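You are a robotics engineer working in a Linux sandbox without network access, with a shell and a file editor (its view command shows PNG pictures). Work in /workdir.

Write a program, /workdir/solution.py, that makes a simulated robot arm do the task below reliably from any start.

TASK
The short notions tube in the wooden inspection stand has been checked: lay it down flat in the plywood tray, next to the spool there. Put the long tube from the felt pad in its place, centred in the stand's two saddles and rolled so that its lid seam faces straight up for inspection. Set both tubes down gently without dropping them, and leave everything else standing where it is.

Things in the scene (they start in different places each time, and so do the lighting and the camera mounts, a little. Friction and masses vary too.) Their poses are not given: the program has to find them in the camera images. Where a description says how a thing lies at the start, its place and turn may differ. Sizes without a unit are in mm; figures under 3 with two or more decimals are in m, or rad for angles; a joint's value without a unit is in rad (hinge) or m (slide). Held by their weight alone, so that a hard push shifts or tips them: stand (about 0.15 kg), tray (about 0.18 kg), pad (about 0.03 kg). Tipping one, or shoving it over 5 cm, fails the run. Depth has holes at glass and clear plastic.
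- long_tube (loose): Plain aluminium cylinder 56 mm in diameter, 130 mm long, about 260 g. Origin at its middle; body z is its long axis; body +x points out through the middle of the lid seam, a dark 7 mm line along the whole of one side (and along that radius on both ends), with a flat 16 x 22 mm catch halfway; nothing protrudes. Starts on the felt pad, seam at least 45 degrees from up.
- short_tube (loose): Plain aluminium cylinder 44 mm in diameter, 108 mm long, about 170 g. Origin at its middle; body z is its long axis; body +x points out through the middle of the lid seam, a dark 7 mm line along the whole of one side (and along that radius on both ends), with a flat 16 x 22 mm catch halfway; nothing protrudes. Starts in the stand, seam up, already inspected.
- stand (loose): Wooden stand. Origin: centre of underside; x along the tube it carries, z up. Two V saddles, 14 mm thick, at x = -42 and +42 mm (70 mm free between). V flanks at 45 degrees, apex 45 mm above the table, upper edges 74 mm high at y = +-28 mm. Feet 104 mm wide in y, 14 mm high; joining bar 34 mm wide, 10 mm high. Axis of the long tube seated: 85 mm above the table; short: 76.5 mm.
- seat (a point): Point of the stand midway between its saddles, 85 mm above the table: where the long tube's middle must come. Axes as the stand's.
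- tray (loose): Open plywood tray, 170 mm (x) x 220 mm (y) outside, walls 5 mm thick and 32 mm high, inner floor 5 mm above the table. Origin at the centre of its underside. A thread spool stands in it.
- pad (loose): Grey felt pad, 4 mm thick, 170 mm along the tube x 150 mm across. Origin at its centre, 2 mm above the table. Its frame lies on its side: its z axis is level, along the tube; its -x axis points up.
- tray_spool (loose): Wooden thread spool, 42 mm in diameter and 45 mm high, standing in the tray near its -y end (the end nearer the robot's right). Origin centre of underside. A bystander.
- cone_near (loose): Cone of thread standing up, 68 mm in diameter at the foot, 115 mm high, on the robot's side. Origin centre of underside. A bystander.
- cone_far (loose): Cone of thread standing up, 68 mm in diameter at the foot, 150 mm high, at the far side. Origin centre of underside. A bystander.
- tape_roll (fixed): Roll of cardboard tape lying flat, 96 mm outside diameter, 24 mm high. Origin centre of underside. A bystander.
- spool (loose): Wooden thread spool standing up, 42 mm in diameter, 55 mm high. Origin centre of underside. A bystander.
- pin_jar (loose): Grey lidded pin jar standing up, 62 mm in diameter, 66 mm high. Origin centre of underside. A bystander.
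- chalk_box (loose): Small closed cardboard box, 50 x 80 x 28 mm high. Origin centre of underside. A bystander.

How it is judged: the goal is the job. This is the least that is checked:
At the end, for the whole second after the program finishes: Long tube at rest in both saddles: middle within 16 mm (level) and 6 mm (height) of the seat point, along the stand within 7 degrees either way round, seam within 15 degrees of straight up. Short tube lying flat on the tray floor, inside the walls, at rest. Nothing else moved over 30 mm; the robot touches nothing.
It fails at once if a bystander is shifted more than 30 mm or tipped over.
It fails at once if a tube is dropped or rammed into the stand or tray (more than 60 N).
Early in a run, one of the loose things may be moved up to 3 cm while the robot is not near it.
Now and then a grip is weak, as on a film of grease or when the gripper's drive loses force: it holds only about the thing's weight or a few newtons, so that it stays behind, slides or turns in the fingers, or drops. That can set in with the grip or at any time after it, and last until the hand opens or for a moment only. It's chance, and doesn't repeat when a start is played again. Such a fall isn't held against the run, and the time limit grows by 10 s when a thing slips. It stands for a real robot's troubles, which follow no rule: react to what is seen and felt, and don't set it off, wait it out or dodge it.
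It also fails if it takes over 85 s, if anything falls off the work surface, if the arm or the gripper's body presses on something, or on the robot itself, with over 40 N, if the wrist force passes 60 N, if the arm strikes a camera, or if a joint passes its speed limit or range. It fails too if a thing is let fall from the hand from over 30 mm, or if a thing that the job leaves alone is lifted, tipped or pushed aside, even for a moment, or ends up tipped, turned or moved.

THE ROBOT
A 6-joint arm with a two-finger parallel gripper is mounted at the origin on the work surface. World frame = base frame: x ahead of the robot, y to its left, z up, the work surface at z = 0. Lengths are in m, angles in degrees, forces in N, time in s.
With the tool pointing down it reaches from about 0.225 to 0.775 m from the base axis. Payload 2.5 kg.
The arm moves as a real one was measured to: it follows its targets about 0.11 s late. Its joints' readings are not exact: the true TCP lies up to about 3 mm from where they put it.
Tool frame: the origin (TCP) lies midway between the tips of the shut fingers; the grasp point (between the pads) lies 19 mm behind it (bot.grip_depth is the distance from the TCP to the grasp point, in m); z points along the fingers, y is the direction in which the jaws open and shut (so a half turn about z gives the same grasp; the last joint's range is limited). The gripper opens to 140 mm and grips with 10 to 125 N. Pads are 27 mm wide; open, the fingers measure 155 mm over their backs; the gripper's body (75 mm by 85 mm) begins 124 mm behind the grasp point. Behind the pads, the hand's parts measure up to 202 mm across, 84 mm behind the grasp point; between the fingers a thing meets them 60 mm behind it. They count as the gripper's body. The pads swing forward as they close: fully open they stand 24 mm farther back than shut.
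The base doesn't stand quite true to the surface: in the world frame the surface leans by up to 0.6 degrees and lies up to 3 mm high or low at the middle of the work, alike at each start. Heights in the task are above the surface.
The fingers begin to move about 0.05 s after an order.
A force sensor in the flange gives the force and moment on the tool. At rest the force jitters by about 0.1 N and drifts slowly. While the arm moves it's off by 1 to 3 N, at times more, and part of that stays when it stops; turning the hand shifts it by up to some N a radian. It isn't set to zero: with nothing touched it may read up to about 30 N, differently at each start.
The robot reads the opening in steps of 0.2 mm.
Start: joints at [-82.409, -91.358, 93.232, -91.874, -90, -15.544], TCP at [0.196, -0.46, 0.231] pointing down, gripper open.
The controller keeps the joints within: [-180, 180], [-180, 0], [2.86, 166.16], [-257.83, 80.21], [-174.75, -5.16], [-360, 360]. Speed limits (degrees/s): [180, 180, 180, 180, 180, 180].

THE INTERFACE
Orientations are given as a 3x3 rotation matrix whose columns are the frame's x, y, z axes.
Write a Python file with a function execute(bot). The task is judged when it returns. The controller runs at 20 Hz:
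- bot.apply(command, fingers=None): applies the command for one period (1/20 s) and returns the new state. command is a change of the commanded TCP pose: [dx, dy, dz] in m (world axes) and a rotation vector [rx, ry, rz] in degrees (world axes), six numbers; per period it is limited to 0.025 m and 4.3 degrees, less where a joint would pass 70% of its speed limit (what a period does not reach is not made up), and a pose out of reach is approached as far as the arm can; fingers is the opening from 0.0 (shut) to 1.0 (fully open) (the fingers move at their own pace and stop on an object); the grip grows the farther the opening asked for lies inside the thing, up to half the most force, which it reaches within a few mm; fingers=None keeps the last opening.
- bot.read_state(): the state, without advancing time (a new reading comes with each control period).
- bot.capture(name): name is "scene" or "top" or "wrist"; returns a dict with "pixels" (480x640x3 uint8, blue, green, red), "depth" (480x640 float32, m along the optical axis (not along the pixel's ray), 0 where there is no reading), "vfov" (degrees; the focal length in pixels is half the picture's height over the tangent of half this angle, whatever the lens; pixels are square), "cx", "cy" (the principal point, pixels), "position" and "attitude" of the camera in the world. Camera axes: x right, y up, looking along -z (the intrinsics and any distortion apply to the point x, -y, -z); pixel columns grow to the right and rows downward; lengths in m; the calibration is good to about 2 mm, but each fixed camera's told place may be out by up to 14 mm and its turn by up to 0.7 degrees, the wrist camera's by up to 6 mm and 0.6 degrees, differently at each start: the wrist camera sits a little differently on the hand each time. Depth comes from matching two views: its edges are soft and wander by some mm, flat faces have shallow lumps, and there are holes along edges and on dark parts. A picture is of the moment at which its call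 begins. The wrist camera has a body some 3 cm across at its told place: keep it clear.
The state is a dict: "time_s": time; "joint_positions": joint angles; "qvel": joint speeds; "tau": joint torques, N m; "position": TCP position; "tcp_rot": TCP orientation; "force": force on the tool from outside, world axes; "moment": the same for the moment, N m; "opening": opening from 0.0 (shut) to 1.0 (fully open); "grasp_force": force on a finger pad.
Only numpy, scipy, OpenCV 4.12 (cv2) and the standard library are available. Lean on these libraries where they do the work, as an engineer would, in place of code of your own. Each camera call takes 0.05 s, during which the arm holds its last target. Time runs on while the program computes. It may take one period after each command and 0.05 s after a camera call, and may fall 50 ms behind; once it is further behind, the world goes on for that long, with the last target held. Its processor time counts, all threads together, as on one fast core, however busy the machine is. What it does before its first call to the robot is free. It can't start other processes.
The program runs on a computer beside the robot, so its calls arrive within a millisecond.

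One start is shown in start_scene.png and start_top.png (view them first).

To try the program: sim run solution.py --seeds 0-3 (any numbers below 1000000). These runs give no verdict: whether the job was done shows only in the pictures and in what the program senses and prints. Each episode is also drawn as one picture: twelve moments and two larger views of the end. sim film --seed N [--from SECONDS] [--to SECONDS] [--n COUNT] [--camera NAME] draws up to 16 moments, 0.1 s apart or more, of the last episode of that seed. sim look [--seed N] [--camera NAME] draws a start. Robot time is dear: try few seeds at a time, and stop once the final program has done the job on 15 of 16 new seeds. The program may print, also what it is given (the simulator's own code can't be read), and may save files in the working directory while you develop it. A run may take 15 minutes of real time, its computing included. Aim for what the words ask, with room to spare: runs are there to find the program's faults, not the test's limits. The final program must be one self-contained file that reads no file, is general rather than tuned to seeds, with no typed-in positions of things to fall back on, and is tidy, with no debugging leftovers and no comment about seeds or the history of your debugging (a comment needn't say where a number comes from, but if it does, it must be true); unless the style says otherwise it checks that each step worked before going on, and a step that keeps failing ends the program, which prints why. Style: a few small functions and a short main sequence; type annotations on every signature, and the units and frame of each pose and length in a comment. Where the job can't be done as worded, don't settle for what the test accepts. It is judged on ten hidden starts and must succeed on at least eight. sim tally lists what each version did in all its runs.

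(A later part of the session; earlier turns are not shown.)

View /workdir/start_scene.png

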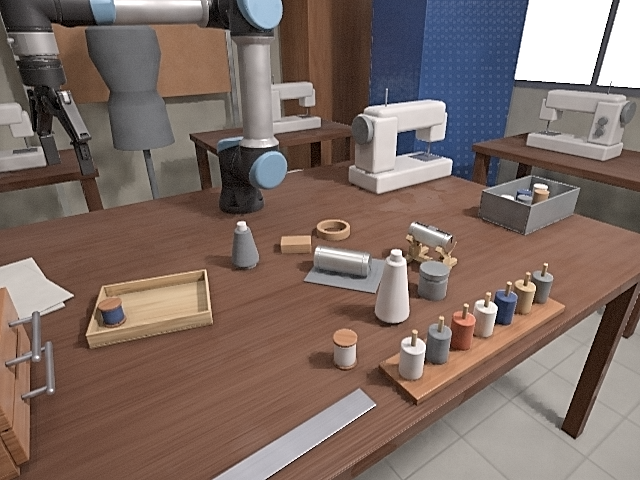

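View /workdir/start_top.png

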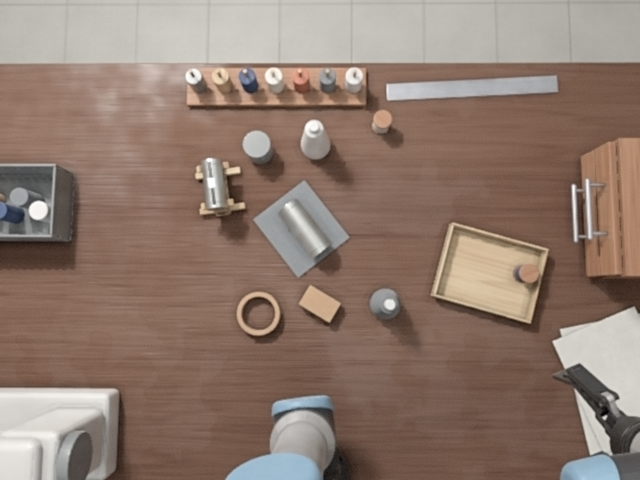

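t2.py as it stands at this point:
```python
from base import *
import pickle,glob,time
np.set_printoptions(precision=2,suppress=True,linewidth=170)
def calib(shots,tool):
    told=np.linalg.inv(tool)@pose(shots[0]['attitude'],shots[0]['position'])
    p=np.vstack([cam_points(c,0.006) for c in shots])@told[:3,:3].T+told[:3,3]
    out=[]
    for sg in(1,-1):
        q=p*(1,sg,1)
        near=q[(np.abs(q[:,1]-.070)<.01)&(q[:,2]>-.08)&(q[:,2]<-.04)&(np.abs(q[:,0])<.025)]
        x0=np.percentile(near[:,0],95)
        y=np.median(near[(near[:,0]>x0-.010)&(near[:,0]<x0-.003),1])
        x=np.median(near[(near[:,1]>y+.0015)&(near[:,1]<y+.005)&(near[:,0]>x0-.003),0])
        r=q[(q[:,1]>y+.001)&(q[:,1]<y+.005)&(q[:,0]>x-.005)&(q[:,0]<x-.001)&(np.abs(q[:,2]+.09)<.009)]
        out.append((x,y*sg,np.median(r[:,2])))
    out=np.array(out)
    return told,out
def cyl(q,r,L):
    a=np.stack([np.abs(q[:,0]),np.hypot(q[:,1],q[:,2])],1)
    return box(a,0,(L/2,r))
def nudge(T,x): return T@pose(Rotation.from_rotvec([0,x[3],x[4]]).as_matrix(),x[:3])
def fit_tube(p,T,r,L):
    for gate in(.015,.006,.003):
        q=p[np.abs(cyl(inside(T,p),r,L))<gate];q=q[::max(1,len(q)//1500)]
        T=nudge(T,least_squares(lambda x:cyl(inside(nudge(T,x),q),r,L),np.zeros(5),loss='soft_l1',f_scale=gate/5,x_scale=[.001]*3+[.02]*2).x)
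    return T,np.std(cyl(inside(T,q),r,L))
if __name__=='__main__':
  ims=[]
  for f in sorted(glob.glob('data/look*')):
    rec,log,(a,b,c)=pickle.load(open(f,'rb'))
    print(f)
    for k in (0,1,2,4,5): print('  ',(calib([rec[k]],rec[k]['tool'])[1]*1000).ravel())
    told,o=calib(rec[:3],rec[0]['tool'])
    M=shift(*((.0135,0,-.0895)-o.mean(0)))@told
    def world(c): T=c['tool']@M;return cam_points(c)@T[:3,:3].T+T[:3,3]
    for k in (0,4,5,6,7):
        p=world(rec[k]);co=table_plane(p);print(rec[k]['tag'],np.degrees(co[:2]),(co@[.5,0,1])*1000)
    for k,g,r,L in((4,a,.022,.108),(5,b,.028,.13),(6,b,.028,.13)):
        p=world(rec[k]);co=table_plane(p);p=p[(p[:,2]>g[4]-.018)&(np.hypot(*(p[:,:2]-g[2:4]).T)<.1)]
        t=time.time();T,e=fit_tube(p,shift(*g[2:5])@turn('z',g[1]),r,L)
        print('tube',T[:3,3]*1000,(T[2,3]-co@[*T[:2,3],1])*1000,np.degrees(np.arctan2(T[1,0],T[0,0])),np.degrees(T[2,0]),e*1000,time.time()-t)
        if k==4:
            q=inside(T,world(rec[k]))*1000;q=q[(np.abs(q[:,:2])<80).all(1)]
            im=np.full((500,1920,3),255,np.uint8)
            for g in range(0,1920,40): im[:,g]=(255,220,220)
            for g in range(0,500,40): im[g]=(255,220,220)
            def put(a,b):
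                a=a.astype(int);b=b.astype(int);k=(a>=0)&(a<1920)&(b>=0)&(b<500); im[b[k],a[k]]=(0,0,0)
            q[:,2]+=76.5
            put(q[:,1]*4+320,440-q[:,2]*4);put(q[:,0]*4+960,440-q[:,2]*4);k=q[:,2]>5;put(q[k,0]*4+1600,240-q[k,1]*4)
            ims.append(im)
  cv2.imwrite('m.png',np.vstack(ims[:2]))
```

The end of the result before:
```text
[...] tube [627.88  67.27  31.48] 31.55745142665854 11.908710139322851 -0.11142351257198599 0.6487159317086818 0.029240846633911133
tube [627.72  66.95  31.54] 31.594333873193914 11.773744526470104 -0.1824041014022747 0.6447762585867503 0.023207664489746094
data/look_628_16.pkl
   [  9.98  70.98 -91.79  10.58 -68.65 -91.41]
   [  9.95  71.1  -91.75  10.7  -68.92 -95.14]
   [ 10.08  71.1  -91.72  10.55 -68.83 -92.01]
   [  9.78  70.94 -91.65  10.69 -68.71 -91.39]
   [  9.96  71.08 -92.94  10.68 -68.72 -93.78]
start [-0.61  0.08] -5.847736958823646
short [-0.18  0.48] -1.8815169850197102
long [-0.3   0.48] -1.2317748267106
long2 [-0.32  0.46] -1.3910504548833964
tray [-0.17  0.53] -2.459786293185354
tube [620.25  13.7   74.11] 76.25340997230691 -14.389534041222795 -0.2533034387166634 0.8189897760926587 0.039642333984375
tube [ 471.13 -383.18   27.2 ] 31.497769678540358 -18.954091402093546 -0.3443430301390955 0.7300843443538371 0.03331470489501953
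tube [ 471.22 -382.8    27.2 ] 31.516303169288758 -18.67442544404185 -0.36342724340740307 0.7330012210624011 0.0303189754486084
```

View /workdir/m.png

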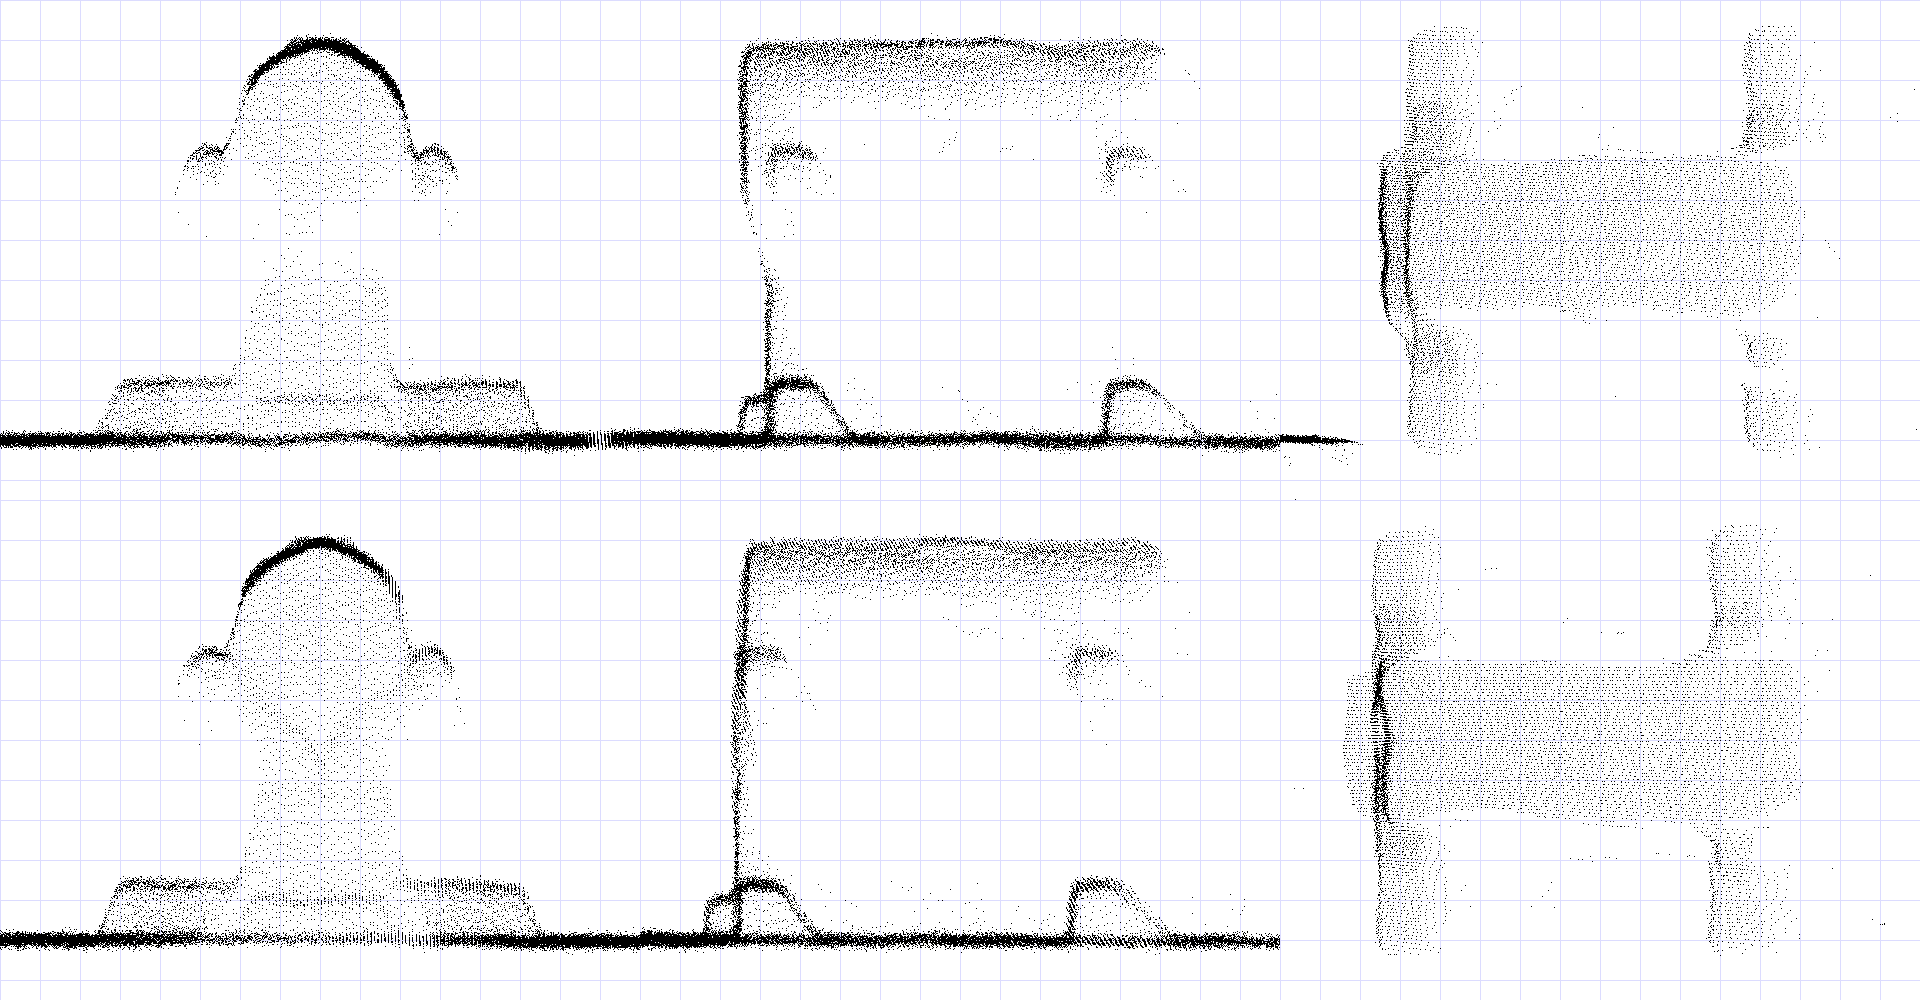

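```bash
cd /workdir; cat > solution.py <<'E'
"""Lay the short tube in the tray, then seat the long tube in the stand, seam up.

Units: m, degrees, N, s. A Pose is a 4x4 matrix in the world frame unless its
comment names another frame. Points are n x 3, in the world frame likewise.
Frames:
  hand         the tool's axes, at the place between the pads where a tube's middle is held
  tube         at its middle; x along it, away from the robot; z as near up as may be
  stand, tray  at the centre of the underside; x away from the robot; z up

The top camera finds things roughly and the wrist camera measures them. The seam
is rolled up by gripping the tube with the hand tilted one way about the tube's
axis and setting it in the saddles tilted the other way, as often as needed.
"""
from dataclasses import dataclass
from typing import Any, Callable, Optional, Sequence

import cv2
import numpy as np
from scipy.optimize import least_squares
from scipy.spatial.transform import Rotation

Array = np.ndarray
Pose = np.ndarray
Shape = Callable[[Array], Array]  # points in a thing's frame -> signed distances to it, m

PERIOD = 0.05  # s
STROKE = 0.140  # m between the open pads
HOLD_DEPTH = 0.016  # m from the TCP back to the hand frame
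TRAVEL_Z = 0.210  # m, world height of the hand at which a held tube clears the tall cone
HOVER = 0.025  # m above its resting place at which a held tube is checked and rolled
BACK_OFF = 0.060  # m along the fingers, to get them clear of a tube
FINGER_ROOM = 0.024  # m by which the opening exceeds a tube's diameter going in and out
MAX_TILT = 50.0  # degrees the hand may lean about a tube in the stand
SEAM_GOAL = 6.0  # degrees from up within which the seam is left alone
SEAT_Z = 0.085  # m, long tube's axis in the stand's frame
TRAY_FLOOR = 0.005  # m, in the tray's frame
CELL = 0.004  # m, side of a height map cell
MAP_ORIGIN = np.array([0.0, -0.8])  # m, world x and y of the height map's first cell
UP = np.array([0.0, 0.0, 1.0])


class Setback(Exception):
    """A step did not work; it may be tried again after a fresh look."""


class GiveUp(Exception):
    """The job cannot be finished."""


# ---------------------------------------------------------------- geometry

def pose(rot: Array, pos: Sequence[float]) -> Pose:
    out = np.eye(4)
    out[:3, :3], out[:3, 3] = rot, pos
    return out


def shift(x: float = 0.0, y: float = 0.0, z: float = 0.0) -> Pose:
    """A translation, m."""
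    return pose(np.eye(3), (x, y, z))


def turn(axis: str, degrees: float) -> Pose:
    return pose(Rotation.from_euler(axis, degrees, degrees=True).as_matrix(), (0, 0, 0))


def inside(frame: Pose, points: Array) -> Array:
    """World points (m) expressed in `frame`."""
    return (points - frame[:3, 3]) @ frame[:3, :3]


def outside(frame: Pose, points: Array) -> Array:
    """Points (m) given in `frame`, expressed in the world."""
    return points @ frame[:3, :3].T + frame[:3, 3]


def relative(frame: Pose, other: Pose) -> Pose:
    """The world pose `other` expressed in `frame`."""
    return np.linalg.inv(frame) @ other


def difference(a: Pose, b: Pose) -> Array:
    """From a to b: translation (m) and rotation vector (degrees), world axes."""
    spin = Rotation.from_matrix(b[:3, :3] @ a[:3, :3].T).as_rotvec(degrees=True)
    return np.r_[b[:3, 3] - a[:3, 3], spin]


def at_height(frame: Pose, z: float) -> Pose:
    """The same pose at world height z, m."""
    return shift(z=z - frame[2, 3]) @ frame


def azimuth(frame: Pose) -> float:
    """Bearing of the frame's origin from the robot's base, degrees."""
    return float(np.degrees(np.arctan2(frame[1, 3], frame[0, 3])))


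def upright(frame: Pose) -> Pose:
    """The same origin and x line, with x away from the robot and z as near up as may be."""
    x = frame[:3, 0] * (1 if frame[:2, 0] @ frame[:2, 3] >= 0 else -1)
    y = np.cross(UP, x)
    y /= np.linalg.norm(y)
    return pose(np.c_[x, y, np.cross(x, y)], frame[:3, 3])


def level(frame: Pose) -> Pose:
    """The same origin and heading, with z straight up."""
    return shift(*frame[:3, 3]) @ turn("z", np.degrees(np.arctan2(frame[1, 0], frame[0, 0])))


def between(a: Pose, b: Pose, share: float) -> Pose:
    """A pose part of the way from a to b, swinging round the robot's base."""
    near, far = turn("z", -azimuth(a)) @ a, turn("z", -azimuth(b)) @ b
    step = difference(near, far) * share
    rot = Rotation.from_rotvec(step[3:], degrees=True).as_matrix() @ near[:3, :3]
    return turn("z", azimuth(a) + share * (azimuth(b) - azimuth(a))) @ pose(rot, near[:3, 3] + step[:3])


def joint_angles(hand: Pose) -> Array:
    """Elbow-up inverse kinematics, degrees. The link lengths (m) are a UR5e's."""
    upper, fore, offset, wrist_link, shoulder = 0.425, 0.392, 0.134, 0.100, 0.163
    wrist = wrist_point(hand)
    pan = np.arctan2(wrist[1], wrist[0]) - np.arcsin(min(1.0, offset / np.hypot(*wrist[:2])))
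    out = np.array([np.cos(pan), np.sin(pan), 0.0])
    side = np.cross(UP, out)
    link = np.cross(hand[:3, 2], side)
    link /= np.linalg.norm(link)
    r, h = (wrist - wrist_link * link) @ out, wrist[2] - wrist_link * link[2] - shoulder
    elbow = np.arccos(np.clip((r * r + h * h - upper**2 - fore**2) / (2 * upper * fore), -1, 1))
    lift = -np.arctan2(h, r) - np.arctan2(fore * np.sin(elbow), upper + fore * np.cos(elbow))
    return np.degrees([pan, lift, elbow, -np.arctan2(link[2], link @ out) - np.pi / 2 - lift - elbow,
                       -np.arccos(hand[:3, 2] @ side), np.arctan2(-link @ hand[:3, 1], link @ hand[:3, 0])])


def wrist_point(hand: Pose) -> Array:
    """Where the last two joint axes cross, m."""
    return hand[:3, 3] - (0.344 - HOLD_DEPTH) * hand[:3, 2]


def reachable(hand: Pose) -> bool:
    """Whether the arm gets there with room to spare: not folded, stretched or twisted."""
    q = joint_angles(hand)
    return bool(np.hypot(*wrist_point(hand)[:2]) > 0.21 and 20 < q[2] < 150 and -160 < q[4] < -20)


# ---------------------------------------------------------------- shapes (m, own frames)

def box(points: Array, centre: Sequence[float], half: Sequence[float]) -> Array:
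    gap = np.abs(points - centre) - half
    return np.linalg.norm(np.maximum(gap, 0), axis=-1) + np.minimum(gap.max(axis=-1), 0)


def stand_shape(points: Array) -> Array:
    """Feet, joining bar, posts and the flanks of the saddles."""
    x, y, z = np.abs(points[..., 0]), np.abs(points[..., 1]), points[..., 2]
    folded = np.stack([x, y, z], -1)
    flank = np.stack([x, (y + z - 0.045) / np.sqrt(2), (z - 0.045 - y) / np.sqrt(2)], -1)
    return np.min([box(folded, (0.042, 0, 0.007), (0.007, 0.052, 0.007)),
                   box(folded, (0, 0, 0.005), (0.056, 0.017, 0.005)),
                   box(folded, (0.042, 0, 0.022), (0.007, 0.017, 0.022)),
                   box(flank, (0.042, 0.0152, -0.005), (0.007, 0.0252, 0.005))], axis=0)


def tray_shape(points: Array) -> Array:
    """The four walls."""
    ring = box(points[..., :2], (0, 0), (0.0825, 0.1075))
    return box(np.stack([ring, points[..., 2]], -1), (0, 0.016), (0.0025, 0.016))


def hand_shape(points: Array, opening: float) -> Array:
    """Pads, finger links, gripper body, camera and wrist, for an opening in m."""
    folded = np.stack([points[..., 0], np.abs(points[..., 1]), points[..., 2] - HOLD_DEPTH], -1)
    tip = -0.024 * (opening / STROKE) ** 2.3
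    links = 0.064 + 0.037 * opening / STROKE
    return np.min([box(folded, (0, opening / 2 + 0.004, tip - 0.033), (0.0135, 0.004, 0.033)),
                   box(folded, (0, 0, tip - 0.120), (0.020, links, 0.062)),
                   box(folded, (0, 0, -0.195), (0.043, 0.043, 0.052)),
                   box(folded, (0.075, 0, -0.225), (0.022, 0.022, 0.022)),
                   box(folded, (0, 0, -0.330), (0.060, 0.060, 0.085))], axis=0)


@dataclass
class Tube:
    name: str
    radius: float  # m
    length: float  # m
    place: Optional[Pose] = None  # where it is believed to lie; None when it is lost

    def shape(self, points: Array) -> Array:
        flat = np.stack([points[..., 0], np.hypot(points[..., 1], points[..., 2])], -1)
        return box(flat, (0, 0), (self.length / 2, self.radius))


@dataclass
class Scene:
    short: Tube
    long: Tube
    stand: Pose
    tray: Pose
    overhead: Array  # the top camera's points, z above the table


@dataclass
class View:
    shot: dict  # as bot.capture gives it
    camera: Pose
    hand: Pose
    points: Array  # all that the picture shows but the hand


# ---------------------------------------------------------------- perception

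def focal_length(shot: dict) -> float:
    """In pixels."""
    return shot["depth"].shape[0] / 2 / np.tan(np.radians(shot["vfov"]) / 2)


def camera_points(shot: dict, max_step: float, stride: int = 1) -> Array:
    """Points in the camera's frame, but for those at depth steps over max_step, m."""
    depth, kernel = shot["depth"], np.ones((3, 3), np.uint8)
    step = cv2.dilate(depth, kernel) - cv2.erode(np.where(depth > 0, depth, np.float32(9)), kernel)
    rows, cols = np.nonzero(((depth > 0) & (step < max_step))[::stride, ::stride])
    rows, cols, f = rows * stride, cols * stride, focal_length(shot)
    return np.c_[(cols - shot["cx"]) / f, (shot["cy"] - rows) / f, -np.ones(len(rows))] * depth[rows, cols, None]


def thinned(points: Array, count: int) -> Array:
    return points[::max(1, len(points) // count)]


def table_plane(points: Array) -> Array:
    """(a, b, c) of the table's surface z = a x + b y + c, m."""
    points = thinned(points[np.abs(points[:, 2]) < 0.04], 3000)
    terms = np.c_[points[:, :2], np.ones(len(points))]
    plane = np.array([0.0, 0.0, np.median(points[:, 2])])
    for gate in (0.015, 0.008, 0.004, 0.003, 0.002, 0.002):
        on = np.abs(terms @ plane - points[:, 2]) < gate
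        plane = np.linalg.lstsq(terms[on], points[on, 2], rcond=None)[0]
    return plane


def on_table(view: View, frame: Pose) -> Pose:
    """The frame's place and heading, brought down flat on the table seen in the view."""
    plane = table_plane(view.points)
    lean = Rotation.from_rotvec([plane[1], -plane[0], 0]).as_matrix()
    return pose(lean @ level(frame)[:3, :3], (*frame[:2, 3], plane @ (*frame[:2, 3], 1)))


def pad_corner(points: Array) -> Array:
    """Corner of the open +y pad (camera side, inner face, root); m, tool frame throughout."""
    x, y, z = points.T
    blade = (np.abs(y - STROKE / 2) < 0.010) & (np.abs(z + 0.060) < 0.020) & (np.abs(x) < 0.025)
    edge = np.percentile(x[blade], 95)
    inner = np.median(y[blade & (np.abs(x - edge + 0.0065) < 0.0035)])
    rim = np.abs(y - inner - 0.003) < 0.002
    side = np.median(x[blade & rim & (x > edge - 0.003)])
    root = z[rim & (np.abs(x - side + 0.0035) < 0.0025) & (np.abs(z + 0.090) < 0.010)]
    crowd = np.exp(-((root[:, None] - root) / 0.0006) ** 2).sum(axis=1)
    return np.array([side, inner, root[crowd.argmax()]])


def calibrate_wrist_camera(bot: Any) -> Pose:
    """The camera's pose in the hand frame, corrected by where it sees the open pads."""
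    shots = [bot.capture("wrist") for _ in range(3)]
    state = bot.read_state()
    told = relative(pose(state["tcp_rot"], state["position"]), pose(shots[-1]["attitude"], shots[-1]["position"]))
    points = outside(told, np.vstack([camera_points(shot, 0.006) for shot in shots]))
    points, mirror = points[points[:, 2] < 0], np.array([1, -1, 1])
    seen = (pad_corner(points) + pad_corner(points * mirror) * mirror) / 2
    return shift(z=HOLD_DEPTH) @ shift(*((0.0135, 0.0, -0.0895) - seen)) @ told


def overhead_points(bot: Any) -> Array:
    """The top camera's points on the work surface, with z above the table, m."""
    shot = bot.capture("top")
    points = outside(pose(shot["attitude"], shot["position"]), camera_points(shot, 1.0))
    points = points[(np.abs(points[:, 0] - 0.45) < 0.45) & (np.abs(points[:, 1]) < 0.79)]
    plane = table_plane(points[(points[:, 0] > 0.2) & (np.abs(points[:, 1]) < 0.5)])
    points[:, 2] -= points[:, :2] @ plane[:2] + plane[2]
    return points


def height_map(points: Array) -> Array:
    """Height above the table (m) of each cell; rows run along x."""
    heights = np.zeros((230, 400), np.float32)
    cells = np.round((points[:, :2] - MAP_ORIGIN) / CELL).astype(int)
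    np.maximum.at(heights, tuple(cells.T), points[:, 2].astype(np.float32))
    return heights


def heights_at(heights: Array, xy: Array) -> Array:
    cells = ((xy - MAP_ORIGIN) / CELL).astype(np.float32)
    return cv2.remap(heights, cells[..., 1], cells[..., 0], cv2.INTER_NEAREST)


def spot_tube(heights: Array, tube: Tube, low: float, high: float, other: Optional[Pose] = None) -> Pose:
    """Rough pose of the tube, whose top is `low` to `high` m up and which is not at `other`."""
    xy = np.argwhere((heights > low) & (heights < high)) * CELL + MAP_ORIGIN
    xy = xy[np.abs(np.hypot(*xy.T) - 0.52) < 0.30]
    if other is not None:
        xy = xy[np.hypot(*(xy - other[:2, 3]).T) > 0.045]
    r, end = tube.radius, tube.length / 2
    along = np.linspace(-1, 1, 9) * (end - 0.010)
    body = np.array([(a, b * r) for a in along for b in (-0.55, 0, 0.55)])
    around = np.array([(a, s * (r + 0.013)) for a in along[1:-1] for s in (-1, 1)]
                      + [(s * (end + 0.010), b * r) for s in (-1, 1) for b in np.linspace(-0.5, 0.5, 5)])
    best, found = 0.75, None
    for yaw in range(-90, 90, 6) if len(xy) else ():
        rot = turn("z", yaw)[:2, :2]
        axis = heights_at(heights, xy[:, None] + body @ rot.T) - np.sqrt(r * r - body[:, 1] ** 2)
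        z = np.median(axis, axis=1, keepdims=True)
        beside = heights_at(heights, xy[:, None] + around @ rot.T) - z
        cost = np.minimum(np.abs(axis - z) / 0.012, 1).mean(1) + np.clip((beside / r + 0.3) / 0.8, 0, 1).mean(1)
        i = cost.argmin()
        if cost[i] < best:
            best, found = cost[i], shift(*xy[i], z[i, 0]) @ turn("z", yaw)
    if found is None:
        raise Setback(f"the top camera does not show the {tube.name} lying anywhere in reach")
    return upright(found)


def spot_tray(heights: Array) -> Pose:
    """Rough pose of the tray: the best match for a thin raised rectangle."""
    grid = np.mgrid[-38:39, -38:39].transpose(1, 2, 0) * CELL
    xy = np.indices(heights.shape).transpose(1, 2, 0) * CELL + MAP_ORIGIN
    in_reach = np.abs(np.linalg.norm(xy, axis=-1) - 0.52) < 0.27
    best, found = 0.005, None
    for yaw in range(-88, 90, 4):
        gap = np.abs(box(grid @ turn("z", yaw)[:2, :2], (0, 0), (0.0825, 0.1075)))
        wall, beside = gap < 0.004, np.abs(gap - 0.014) < 0.004
        kernel = (wall / wall.sum() - beside / beside.sum()).astype(np.float32)
        score = cv2.filter2D(np.minimum(heights, 0.02), -1, kernel) * in_reach
        if score.max() > best:
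            best, found = score.max(), shift(*xy.reshape(-1, 2)[score.argmax()]) @ turn("z", yaw)
    if found is None:
        raise Setback("the top camera does not show the tray")
    return upright(found)


def survey(bot: Any) -> Scene:
    """Find the tubes, stand and tray roughly. The short tube marks the stand."""
    points = overhead_points(bot)
    heights = height_map(points)
    short, long = Tube("short tube", 0.022, 0.108), Tube("long tube", 0.028, 0.130)
    short.place = spot_tube(heights, short, 0.088, 0.110)
    long.place = spot_tube(heights, long, 0.048, 0.072, short.place)
    return Scene(short, long, at_height(short.place, 0.0), spot_tray(heights), points)


def search(points: Array, shape: Shape, guess: Pose, reach: float) -> Pose:
    """The shift of `guess` in its own xy plane, up to `reach` m, that explains most points."""
    local = inside(guess, points)
    local = thinned(local[shape(local) < 1.2 * reach], 300)
    steps = np.arange(-reach, reach + 1e-6, 0.007)
    moves = np.array([(x, y, 0.0) for x in steps for y in steps])
    score = np.exp(-(shape(local - moves[:, None]) / 0.006) ** 2).sum(axis=1)
    return guess @ shift(*moves[score.argmax()])


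def refine(points: Array, shape: Shape, guess: Pose, free: Sequence[int]) -> tuple[Pose, Array]:
    """Fit the `free` ones of x, y, z, rx, ry, rz. Gives the pose and, in its frame, the points on the shape."""
    def nudge(values: Array) -> Pose:
        full = np.zeros(6)
        full[list(free)] = values
        return pose(Rotation.from_rotvec(full[3:] * 20).as_matrix(), full[:3])

    points = points[shape(inside(guess, points)) < 0.03]
    for gate in (0.012, 0.006, 0.003):
        local = inside(guess, points)
        local = thinned(local[np.abs(shape(local)) < gate], 800)
        if len(local) < 30:
            break
        guess = guess @ nudge(least_squares(lambda v: shape(inside(nudge(v), local)), np.zeros(len(free)),
                                            loss="soft_l1", f_scale=gate / 5, x_scale=0.001, max_nfev=15).x)
    local = inside(guess, points)
    return guess, local[np.abs(shape(local)) < 0.002]


def fit_tube(points: Array, tube: Tube, guess: Pose) -> Optional[Pose]:
    """The tube's pose near `guess`, whose roll is kept; None unless its side is seen well."""
    found, hits = refine(points, tube.shape, guess, (0, 1, 2, 4, 5))
    side = hits[np.abs(hits[:, 0]) < tube.length / 2 - 0.004]
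    slices = np.histogram(side[:, 0], bins=10, range=(-tube.length / 2, tube.length / 2))[0]
    near = (tube.shape(inside(found, points)) < 0.005).sum()
    return found if (slices > 25).sum() >= 8 and len(hits) > 0.65 * near else None


def locate_tube(view: View, tube: Tube) -> Optional[Pose]:
    """The tube's pose near where it is believed to lie, if it is there."""
    points = view.points[view.points[:, 2] > tube.place[2, 3] - tube.radius / 2]
    found = fit_tube(points, tube, search(points, tube.shape, tube.place, 0.063))
    return None if found is None else upright(found)


def locate_on_table(view: View, shape: Shape, guess: Pose, top: float) -> Optional[Pose]:
    """The pose near `guess` of a thing that stands on the table and is up to `top` m high."""
    guess = on_table(view, guess)
    height = inside(guess, view.points)[:, 2]
    points = view.points[(height > 0.009) & (height < top)]
    found, hits = refine(points, shape, search(points, shape, guess, 0.056), (0, 1, 5))
    quarters = np.histogram2d(hits[:, 0], hits[:, 1], bins=([-1, 0, 1], [-1, 0, 1]))[0]
    return found if (quarters > 15).sum() >= 3 else None


def update_stand(view: View, scene: Scene) -> None:
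    found = locate_on_table(view, stand_shape, scene.stand, 0.078)
    if found is None:
        raise Setback("the wrist camera does not show the stand")
    scene.stand = found


def update_tray(view: View, scene: Scene) -> None:
    found = locate_on_table(view, tray_shape, scene.tray, 0.036)
    if found is None:
        raise Setback("the wrist camera does not show the tray")
    scene.tray = found


def brightness(view: View, points: Array) -> Array:
    """Log brightness of the picture at an a x b x 3 array of world points."""
    local, f = inside(view.camera, points), focal_length(view.shot)
    cols = view.shot["cx"] - f * local[..., 0] / local[..., 2]
    rows = view.shot["cy"] + f * local[..., 1] / local[..., 2]
    grey = cv2.cvtColor(view.shot["pixels"], cv2.COLOR_BGR2GRAY)
    return np.log(cv2.remap(grey, cols.astype(np.float32), rows.astype(np.float32), cv2.INTER_LINEAR) + 10.0)


def line_darkness(view: View, frame: Pose, line: Array, angles: Array) -> Array:
    """How much darker than both its borders a 7 mm line is when rolled by each angle.

    `line` holds points (m) in the xz plane of the tube's `frame`; angles are degrees about its x.
    """
    rolls = Rotation.from_euler("x", angles[:, None], degrees=True).as_matrix().transpose(0, 2, 1)
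    left, *middle, right = [brightness(view, outside(frame, (line + (0, y, 0)) @ rolls))
                            for y in (-0.006, -0.0025, 0.0, 0.0025, 0.006)]
    return (np.minimum(left, right) - np.mean(middle, axis=0)).mean(axis=1)


def seam_angle(view: View, tube: Tube) -> float:
    """Degrees about the tube's x axis from up to the seam: read on its near end, refined on its side."""
    angles = np.arange(-180.0, 180.0)
    radii = np.linspace(0.25, 0.85, 10) * tube.radius
    dark = np.mean([line_darkness(view, tube.place, np.array([(x - tube.length / 2, 0, r) for r in radii]), angles)
                    for x in (-0.0007, 0.0, 0.0007)], axis=0)
    if dark.max() < 0.04:
        raise Setback(f"the seam of the {tube.name} cannot be made out")
    angle = angles[dark.argmax()]
    if abs(angle) < 60:
        angles = angle + np.arange(-15.0, 15.1, 0.5)
        line = np.array([(s * x, 0, tube.radius) for s in (-1, 1) for x in np.linspace(0.016, 0.048, 10)])
        dark = line_darkness(view, tube.place, line, angles)
        if dark.max() > 0.08:
            angle = np.average(angles, weights=np.maximum(dark - dark.max() / 2, 0))
    return float(angle)


# ---------------------------------------------------------------- the arm

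class Arm:
    """Smooth, force-guarded moves of the hand frame; the fingers; the wrist camera."""

    def __init__(self, bot: Any) -> None:
        self.bot = bot
        self.camera = calibrate_wrist_camera(bot)  # in the hand frame
        self.state = bot.read_state()
        self.target = self.home = self.hand()
        self.load: Optional[Tube] = None
        self.held = np.eye(4)  # the load's pose in the hand frame

    def hand(self) -> Pose:
        return pose(self.state["tcp_rot"], self.state["position"]) @ shift(z=-HOLD_DEPTH)

    def opening(self) -> float:
        """Gap between the pads, m."""
        return self.state["opening"] * STROKE

    def say(self, text: str) -> None:
        print(f"{self.state['time_s']:5.1f} s  {text}")

    def step(self, hand: Pose, opening: Optional[float] = None) -> None:
        """One control period towards `hand`; the opening is in m."""
        tcp = shift(z=HOLD_DEPTH)
        fingers = None if opening is None else opening / STROKE
        self.state = self.bot.apply(difference(self.target @ tcp, hand @ tcp), fingers)
        self.target = hand

    def wait(self, seconds: float) -> Array:
        """Hold still; gives the force on the tool at the end (N, world axes)."""
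        forces = []
        for _ in range(round(seconds / PERIOD)):
            self.step(self.target)
            forces.append(self.state["force"])
        return np.mean(forces[-3:], axis=0)

    def move(self, *goals: Pose, speed: float = 0.4, opening: Optional[float] = None, guard: float = 25.0) -> None:
        """Pass through the goals at `speed` m/s; back away if the force changes by `guard` N."""
        trail, forces = [self.target], [self.state["force"]]
        for hand in trajectory([self.target, *goals], speed):
            self.step(hand, opening)
            trail.append(hand)
            forces.append(self.state["force"])
            if np.linalg.norm(forces[-1] - forces[-12:][0]) > guard:
                for earlier in trail[:-7:-1]:
                    self.step(earlier)
                raise Setback("the hand met something")
            if self.load and self.opening() < 2 * self.load.radius - 0.0045:
                raise Setback(f"the {self.load.name} slipped out of the fingers")
        self.wait(0.2)
        if np.abs(difference(self.hand(), goals[-1]) / np.repeat([0.004, 1.5], 3)).max() > 1:
            self.wait(0.3)
            self.target = self.hand()
            raise Setback("the arm did not get where it was sent")

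    def fingers(self, opening: float, speed: float = 0.08) -> None:
        """Move the fingers to `opening` m at `speed` m/s, and let them come to rest."""
        start = self.opening()
        for width in np.linspace(start, opening, int(abs(opening - start) / speed / PERIOD) + 2)[1:]:
            self.step(self.target, width)
        for _ in range(20):
            before = self.opening()
            self.wait(0.1)
            if abs(self.opening() - before) < 0.0003:
                break

    def look(self) -> View:
        shot = self.bot.capture("wrist")
        self.state = self.bot.read_state()
        local = outside(self.camera, camera_points(shot, 0.012, stride=2))
        own = local[:, 2] < HOLD_DEPTH + 0.01
        own[own] = hand_shape(local[own], self.opening()) < 0.004
        return View(shot, self.hand() @ self.camera, self.hand(), outside(self.hand(), local[~own]))


def trajectory(waypoints: Sequence[Pose], speed: float) -> list[Pose]:
    """One hand pose a period through the waypoints, corners rounded, within the speed limits (m/s)."""
    path = [waypoints[0]] + [between(a, b, s) for a, b in zip(waypoints, waypoints[1:]) for s in np.arange(1, 13) / 12]
    steps = np.array([difference(a, b) for a, b in zip(path, path[1:])])
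    joints = np.diff(np.unwrap([joint_angles(p) for p in path], period=360, axis=0), axis=0)
    seconds = np.max([np.linalg.norm(steps[:, :3], axis=1) / speed,
                      np.linalg.norm(steps[:, 3:], axis=1) / 80, np.abs(joints).max(axis=1) / 100], axis=0)
    clock = np.r_[0, np.cumsum(seconds + 1e-6)]
    ticks = np.linspace(0, clock[-1], int(clock[-1] / PERIOD) + 2)
    flat = np.array([np.interp(ticks, clock, entry) for entry in np.reshape(path, (-1, 16)).T])
    window = np.hanning(9)[1:-1] / np.hanning(9).sum()
    smooth = np.array([np.convolve(np.pad(entry, (5, 6), mode="edge"), window, "valid") for entry in flat])
    poses = smooth.T.reshape(-1, 4, 4)
    left, _, right = np.linalg.svd(poses[:, :3, :3])
    poses[:, :3, :3] = left @ right
    return list(poses)


# ---------------------------------------------------------------- planning

def grip_pose(tube: Pose, tilt: float = 0.0) -> Pose:
    """The hand round the tube, camera on the robot's side, tilted by degrees about the tube's x."""
    return tube @ turn("x", tilt) @ turn("y", 180)


def way_in(hand: Pose) -> list[Pose]:
    """From travel height to `hand`, the last stretch along the fingers."""
    back = hand @ shift(z=-BACK_OFF)
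    return [at_height(back, TRAVEL_Z), back, hand]


def viewpoint(tube: Pose) -> Pose:
    """A hand pose at travel height from which the camera sees the tube's side and near end."""
    drop = TRAVEL_Z - tube[2, 3]
    for pitch in range(25, -1, -5):
        hand = at_height(level(tube), TRAVEL_Z) @ shift(x=-drop * np.tan(np.radians(pitch))) @ turn("y", 180 - pitch)
        if reachable(hand):
            return hand
    raise Setback("a tube lies out of reach")


def obstacles(view: View, scene: Scene, centre: Pose, tubes: Sequence[tuple[Tube, Pose]]) -> Array:
    """Points round `centre` that the hand must miss: all above the table but the given tubes."""
    near = view.points[view.points[:, 2] < 0.17]
    near = near[inside(on_table(view, centre), near)[:, 2] > 0.008]
    for tube, place in tubes:
        near = near[tube.shape(inside(place, near)) > 0.007]
    far = scene.overhead[(scene.overhead[:, 0] > 0.3) & (np.abs(scene.overhead[:, 2] - 0.2) < 0.1)]
    far = far[np.hypot(*(far[:, :2] - centre[:2, 3]).T) > 0.15]
    points = np.vstack([near, far])
    points = points[np.hypot(*(points[:, :2] - centre[:2, 3]).T) < 0.42]
    cells = np.round(points / 0.005) @ (1e6, 1e3, 1)
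    return points[np.unique(cells, return_index=True)[1]]


def clearance(hand: Pose, opening: float, points: Array) -> float:
    """Least gap (m) between hand and points on its way in to `hand`; -1 if out of reach."""
    top, back, _ = way_in(hand)
    if not (reachable(hand) and reachable(back) and reachable(top)):
        return -1.0
    gaps = np.min([hand_shape(inside(p, points), opening) for p in (hand, between(hand, back, 0.5), back)], axis=0)
    return float(np.sort(np.r_[gaps, 1, 1, 1])[2])


def tilt_range(view: View, scene: Scene, tubes: Sequence[tuple[Tube, Pose]]) -> tuple[float, float]:
    """Least and greatest tilt (degrees) at which the hand is free round a tube in the stand."""
    seat = scene.stand @ shift(z=SEAT_Z)
    points = obstacles(view, scene, seat, tubes)
    local = inside(scene.stand, points)
    points = points[(box(local[:, :2], (0, 0), (0.07, 0.06)) > 0) & (local[:, 2] > 0.03)]
    limits = []
    for sign in (-1, 1):
        tilt = 0.0
        while tilt < MAX_TILT and clearance(grip_pose(seat, sign * (tilt + 5)),
                                            2 * scene.long.radius + FINGER_ROOM, points) > 0.015:
            tilt += 5
        limits.append(sign * tilt)
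    return limits[0], limits[1]


def free_grip(view: View, scene: Scene, tube: Tube, tilt: float) -> tuple[Pose, float]:
    """A grip that is clear of other things, as near the middle and `tilt` as may be.

    Gives the hand's pose in the tube's frame and the opening, m.
    """
    points = obstacles(view, scene, tube.place, [(tube, tube.place)])
    points = points[np.hypot(*(points[:, :2] - tube.place[:2, 3]).T) < 0.2]
    for room, margin in ((FINGER_ROOM, 0.007), (0.010, 0.002)):
        for along in (0.0, 0.015, -0.015, 0.03, -0.03):
            for lean in (tilt, 0.0, 12.0, -12.0):
                grip = grip_pose(shift(x=along), lean)
                if clearance(tube.place @ grip, 2 * tube.radius + room, points) > margin:
                    return grip, 2 * tube.radius + room
    raise Setback(f"there is no room for the fingers round the {tube.name}")


def place_in_tray(view: View, scene: Scene) -> Pose:
    """Where the short tube is to lie: along the tray's x, beside the spool, with room for the fingers."""
    local = inside(scene.tray, view.points)
    spool = local[(box(local[:, :2], (0, 0), (0.078, 0.103)) < 0) & (np.abs(local[:, 2] - 0.048) < 0.008)]
    if len(spool) < 30:
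        raise Setback("the wrist camera does not show the spool in the tray")
    y = np.median(spool[:, 1])
    return scene.tray @ shift(y=y - np.sign(y) * 0.080, z=TRAY_FLOOR + scene.short.radius)


def lies_in_tray(scene: Scene) -> bool:
    tube = relative(scene.tray, scene.short.place)
    ends = outside(tube, np.array([[-1, 0, 0], [1, 0, 0]]) * scene.short.length / 2)
    return bool((box(ends, (0, 0, TRAY_FLOOR + scene.short.radius), (0.08, 0.105, 0.004)) < 0).all())


def lies_in_stand(scene: Scene, along: float) -> bool:
    """Whether the long tube is down in both saddles, centred within `along` m."""
    tube = relative(scene.stand @ shift(z=SEAT_Z), scene.long.place)
    return bool((np.abs(tube[:3, 3]) < (along, 0.005, 0.004)).all() and abs(tube[0, 0]) > np.cos(np.radians(4)))


# ---------------------------------------------------------------- skills

def find(arm: Arm, scene: Scene, tube: Tube) -> View:
    """Measure the tube at rest with the wrist camera, after a search from above if it is lost."""
    if tube.place is None:
        arm.move(at_height(level(shift(*arm.home[:3, 3]) @ turn("z", azimuth(arm.home))), TRAVEL_Z) @ turn("y", 180))
        other = scene.long if tube is scene.short else scene.short
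        tube.place = spot_tube(height_map(overhead_points(arm.bot)), tube, 2 * tube.radius - 0.012, 0.135, other.place)
    arm.move(viewpoint(tube.place), opening=2 * tube.radius + 0.05)
    for count in range(12):
        view, before = arm.look(), tube.place
        tube.place = locate_tube(view, tube)
        if tube.place is None:
            raise Setback(f"the {tube.name} is not where it was expected")
        if count and np.linalg.norm(difference(before, tube.place)[:3]) < 0.001:
            return view
        arm.wait(0.15)
    raise Setback(f"the {tube.name} keeps moving")


def measure_load(arm: Arm, view: View) -> float:
    """Update the load's pose in the hand; gives how far its ends have moved in the fingers, m."""
    tube, before = arm.load, arm.held
    for slide, pitch in ((0, 0), (0.01, 0), (0.005, 20), (0.005, -20), (0.005, 40), (0.005, -40)):
        found = fit_tube(view.points, tube, view.hand @ shift(z=slide) @ turn("y", pitch) @ before)
        if found is not None and abs(relative(view.hand, found)[1, 3]) < 0.004:
            arm.held = relative(view.hand, found)
            ends = np.array([[-1, 0, 0], [1, 0, 0]]) * tube.length / 2
            return float(np.linalg.norm(outside(arm.held, ends) - outside(before, ends), axis=1).max())
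    raise Setback(f"the {tube.name} is not seen in the hand")


def pick(arm: Arm, tube: Tube, grip: Pose, opening: float) -> None:
    """Take the tube by `grip` (the hand in the tube's frame; opening in m) and lift it a little."""
    top, back, _ = way_in(tube.place @ grip)
    arm.move(top, back, speed=0.3, opening=opening)
    seen = fit_tube(arm.look().points, tube, tube.place)
    if seen is None:
        raise Setback(f"the {tube.name} is no longer under the hand")
    tube.place = upright(seen)
    arm.move(tube.place @ grip @ shift(z=-0.04), tube.place @ grip, speed=0.12, guard=10.0)
    arm.fingers(2 * tube.radius - 0.008, speed=0.06)
    if abs(arm.opening() - 2 * tube.radius) > 0.004 or arm.state["grasp_force"] < 15:
        raise Setback(f"no firm grip on the {tube.name}")
    arm.load, arm.held = tube, np.linalg.inv(grip)
    measure_load(arm, arm.look())
    tube.place = arm.hand() @ arm.held
    arm.move(shift(z=HOVER) @ arm.target, speed=0.1)
    if measure_load(arm, arm.look()) > 0.004:
        set_down(arm, tube.place)
        raise Setback(f"the {tube.name} slid in the fingers and was put back")


def carry(arm: Arm, goal: Pose, aside: float) -> View:
    """Carry the load at travel height to `aside` m short of the frame `goal`, and look at it."""
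    side = np.sign(inside(goal, arm.target[:3, 3])[1])
    arm.move(at_height(arm.target, TRAVEL_Z), speed=0.25)
    arm.move(at_height(grip_pose(level(goal) @ shift(y=side * aside)), TRAVEL_Z), speed=0.28)
    view = arm.look()
    measure_load(arm, view)
    return view


def set_down(arm: Arm, rest: Pose) -> None:
    """Lower the load to the pose `rest` until it is borne, let go and withdraw."""
    tube = arm.load
    hover = shift(z=HOVER) @ rest @ np.linalg.inv(arm.held)
    if not reachable(hover):
        raise GiveUp(f"the {tube.name} has turned too far in the fingers to be set down flat")
    above = [at_height(hover, arm.target[2, 3])] if arm.target[2, 3] > hover[2, 3] + HOVER else []
    arm.move(*above, hover, speed=0.2, guard=12.0)
    for _ in range(4):
        measure_load(arm, arm.look())
        arm.move(shift(z=0.004) @ rest @ np.linalg.inv(arm.held), speed=0.06, guard=10.0)
        felt = touch_down(arm, rest[:3, 1])
        measure_load(arm, arm.look())
        ends = outside(relative(rest, arm.hand() @ arm.held), np.array([[-1, 0, 0], [1, 0, 0]]) * tube.length / 2)
        arm.say(f"felt {felt} {relative(rest, arm.hand() @ arm.held)[:3,3].round(4)} {ends[:,2].round(4)}")
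        if ends[:, 2].max() < (0.005 if felt else 0.002):
            tube.place = upright(rest)
            release(arm)
            return
        arm.move(shift(z=0.01) @ arm.target, speed=0.06)
    raise GiveUp(f"the {tube.name} does not come down flat")


def touch_down(arm: Arm, across: Array) -> bool:
    """Creep down until the load is borne, giving way along the world direction `across`."""
    free, floor = arm.wait(0.25), arm.target[2, 3] - 0.009
    while arm.target[2, 3] > floor:
        force = arm.state["force"] - free
        if force[2] > 2.5:
            arm.step(arm.hand())
            arm.wait(0.3)
            return True
        arm.step(shift(z=-0.0003) @ arm.target)
    arm.wait(0.15)
    return False


def release(arm: Arm) -> None:
    """Open the fingers gently and withdraw to travel height."""
    arm.load = None
    if arm.opening() < 0.07:
        width = arm.opening()
        arm.fingers(width + 0.004, speed=0.02)
        arm.fingers(width + FINGER_ROOM, speed=0.12)
    if arm.target[2, 3] < TRAVEL_Z - BACK_OFF:
        arm.move(*way_in(arm.target)[1::-1], speed=0.25)
    else:
        arm.move(at_height(arm.target, TRAVEL_Z))


def recover(arm: Arm) -> None:
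    """After a setback, get back to travel height with the hand empty, without letting anything fall."""
    arm.wait(0.4)
    tube = arm.load
    if tube and arm.opening() > 2 * tube.radius - 0.0045:
        if np.linalg.norm(difference(arm.target, tube.place)[:2]) > 0.03:
            arm.move(at_height(arm.target, TRAVEL_Z), speed=0.2)
            arm.move(at_height(tube.place @ np.linalg.inv(arm.held), TRAVEL_Z), speed=0.28)
        set_down(arm, tube.place)
        return
    if tube and arm.target[2, 3] > TRAVEL_Z - 0.01:
        tube.place = None
    release(arm)


# ---------------------------------------------------------------- the job

def stow_short_tube(arm: Arm, scene: Scene) -> bool:
    """True if the short tube is seen lying in the tray; else moves it there."""
    tube = scene.short
    view = find(arm, scene, tube)
    if box(inside(scene.tray, tube.place[:3, 3]), (0, 0, 0), (0.10, 0.12, 0.055)) < 0:
        update_tray(view, scene)
        if lies_in_tray(scene):
            return True
    pick(arm, tube, *free_grip(view, scene, tube, 0.0))
    view = carry(arm, scene.tray, 0.0)
    update_tray(view, scene)
    set_down(arm, place_in_tray(view, scene))
    return False


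def seat_long_tube(arm: Arm, scene: Scene) -> bool:
    """True if the long tube is seen seated with its seam up; else gets it nearer to that."""
    tube = scene.long
    view = find(arm, scene, tube)
    seam = seam_angle(view, tube)
    at_stand = np.linalg.norm(difference(scene.stand, tube.place)[:2]) < 0.06
    if at_stand:
        update_stand(view, scene)
    arm.say(f"the seam is {seam:.0f} degrees from up {relative(scene.stand, tube.place)[:3,3].round(4)}")
    if at_stand and lies_in_stand(scene, 0.007) and abs(seam) < SEAM_GOAL:
        return True
    if at_stand and lies_in_stand(scene, 0.025):
        low, high = tilt_range(view, scene, [(tube, tube.place)])
        tilt = np.clip(np.clip(seam / 2, low + seam, high + seam), low, high)
        off_centre = relative(scene.stand, tube.place)[0, 3]
        along = np.clip(0.0, -0.012 - off_centre, 0.012 - off_centre)
        pick(arm, tube, grip_pose(shift(x=along), tilt), 2 * tube.radius + FINGER_ROOM)
        seat = tube.place @ shift(x=-off_centre)
    else:
        grip, opening = free_grip(view, scene, tube, np.clip(seam / 2, -10, 10))
        tilt = -np.degrees(np.arctan2(grip[1, 2], -grip[2, 2])) * -1
        pick(arm, tube, grip, opening)
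        view = carry(arm, scene.stand, 0.11)
        update_stand(view, scene)
        low, high = tilt_range(view, scene, [])
        seat = scene.stand @ shift(x=np.clip(0.0, -0.012 - grip[0, 3], 0.012 - grip[0, 3]), z=SEAT_Z)
    arm.say(f"tilt {tilt} range {low} {high}")
    set_down(arm, seat @ turn("x", np.clip(tilt - seam, low, high) - tilt))
    return False


def achieve(arm: Arm, scene: Scene, step: Callable[[Arm, Scene], bool], goal: str) -> None:
    """Repeat the step until it sees its goal met, recovering from setbacks."""
    reason = "it did not stay as it was set down"
    for _ in range(8):
        try:
            if step(arm, scene):
                arm.say(f"checked: {goal}")
                return
        except Setback as setback:
            reason = str(setback)
            arm.say(reason)
            recover(arm)
    raise GiveUp(f"could not get {goal}: {reason}")


def execute(bot: Any) -> None:
    try:
        arm = Arm(bot)
        scene = survey(bot)
        achieve(arm, scene, stow_short_tube, "the short tube flat in the tray")
        achieve(arm, scene, seat_long_tube, "the long tube in the saddles, seam up")
    except (Setback, GiveUp) as reason:
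        print(f"Stopped: {reason}")
E
cat > dev.py <<'E'
import sys,pickle,traceback,numpy as np
sys.path.insert(0,'/workdir')
import solution
class Rec:
    def __init__(s,bot): s.bot=bot;s.log=[];s.shots=[];s.grip_depth=bot.grip_depth
    def apply(s,c,f=None):
        st=s.bot.apply(c,f);s.log.append((st,np.array(c),f));return st
    def read_state(s): return s.bot.read_state()
    def capture(s,n):
        c=s.bot.capture(n);c['state']=s.bot.read_state();c['name']=n;s.shots.append(c);return c
def execute(bot):
    r=Rec(bot)
    try: solution.execute(r)
    except Exception: traceback.print_exc(file=sys.stdout)
    finally:
        top=[c for c in r.shots if c['name']=='top'][0]
        n=f"/workdir/data/run_{int(abs(top['position'].sum())*1e5)%100000}.pkl";print(n)
        pickle.dump((r.log,r.shots),open(n,'wb'))
E
cat > t3.py <<'E'
from solution import *
import pickle,glob,time
np.set_printoptions(precision=4,suppress=True,linewidth=170)
class B:
    def __init__(s,rec): s.rec=rec;s.i=0
    def capture(s,n): s.c=s.rec[s.i];s.i+=1;return s.c
    def read_state(s): T=s.rec[max(0,s.i-1)]['tool'];return dict(tcp_rot=T[:3,:3],position=T[:3,3],opening=.5 if s.i==8 else 1,time_s=0)
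for f in sorted(glob.glob('data/look*')):
    rec,log,_=pickle.load(open(f,'rb'));b=B(rec)
    t=time.time();arm=Arm(b);print(arm.camera[:3,3],time.time()-t);sc=survey(b);print(time.time()-t)
    t=time.time();v=arm.look();sc.short.place=locate_tube(v,sc.short);print(time.time()-t);update_stand(v,sc);print(relative(sc.stand,sc.short.place)[:3,[0,3]].T,seam_angle(v,sc.short),time.time()-t)
    t=time.time();print(tilt_range(v,sc,[(sc.short,sc.short.place)]),free_grip(v,sc,sc.short,0)[1],time.time()-t)
    for k in 0,1:
        v=arm.look();sc.long.place=locate_tube(v,sc.long);print('seam',seam_angle(v,sc.long))
    g,o=free_grip(v,sc,sc.long,10);print(o,g[:3,2:].T)
    v=arm.look();update_tray(v,sc);print(relative(sc.tray,place_in_tray(v,sc))[:3,3])
    t=time.time();tr=trajectory([arm.home,viewpoint(sc.short.place)],.4);print(len(tr),time.time()-t,np.max([np.linalg.norm(difference(a,b)[3:]) for a,b in zip([arm.home]+tr,tr)]))
E
python3 t3.py
```

```text
[ 0.0757  0.0049 -0.2078] 0.14002370834350586
0.6468031406402588
0.055120229721069336
[[ 1.      0.0051  0.005 ]
 [-0.0016  0.0003  0.0766]] -4.0 0.18636488914489746
(-50.0, 50.0) 0.068 0.07183170318603516
seam -83.0
seam -84.0
0.08 [[ 0.      0.1736 -0.9848]
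 [ 0.      0.      0.    ]]
[0.     0.0069 0.027 ]
67 0.005727529525756836 4.0204319960969235
[ 0.072   0.0009 -0.2135] 0.0989220142364502
0.5951335430145264
0.047460317611694336
[[ 1.     -0.0027  0.0031]
 [ 0.0068  0.      0.0767]] -2.446313396377804 0.14553165435791016
(-50.0, 25.0) 0.068 0.06207871437072754
seam -55.9192332700766
seam -55.2224651148998
0.08 [[ 0.      0.1736 -0.9848]
 [ 0.      0.      0.    ]]
[0.     0.0207 0.027 ]
65 0.006082296371459961 4.008215238008738
[ 0.0731  0.0008 -0.2061] 0.15052127838134766
0.6929864883422852
0.05547356605529785
[[ 1.     -0.0031  0.0016]
 [ 0.0023 -0.0003  0.0763]] -1.4505122051324153 0.19247913360595703
(-20.0, 50.0) 0.068 0.06887054443359375
seam 123.0
seam 120.0
0.08 [[ 0.      0.1736 -0.9848]
 [ 0.      0.      0.    ]]
[0.     0.0154 0.027 ]
65 0.006228923797607422 4.0033038958835085
[ 0.0774 -0.0001 -0.2093] 0.10625720024108887
0.6766679286956787
0.05624890327453613
[[ 1.      0.0079  0.0006]
 [ 0.0033 -0.0005  0.0762]] -1.6208390929135483 0.1865689754486084
(-50.0, 50.0) 0.068 0.09364151954650879
seam -55.06444864629867
seam -53.923753461523596
0.08 [[ 0.      0.1736 -0.9848]
 [ 0.      0.      0.    ]]
[0.     0.0097 0.027 ]
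64 0.007053375244140625 4.015092456920817
```

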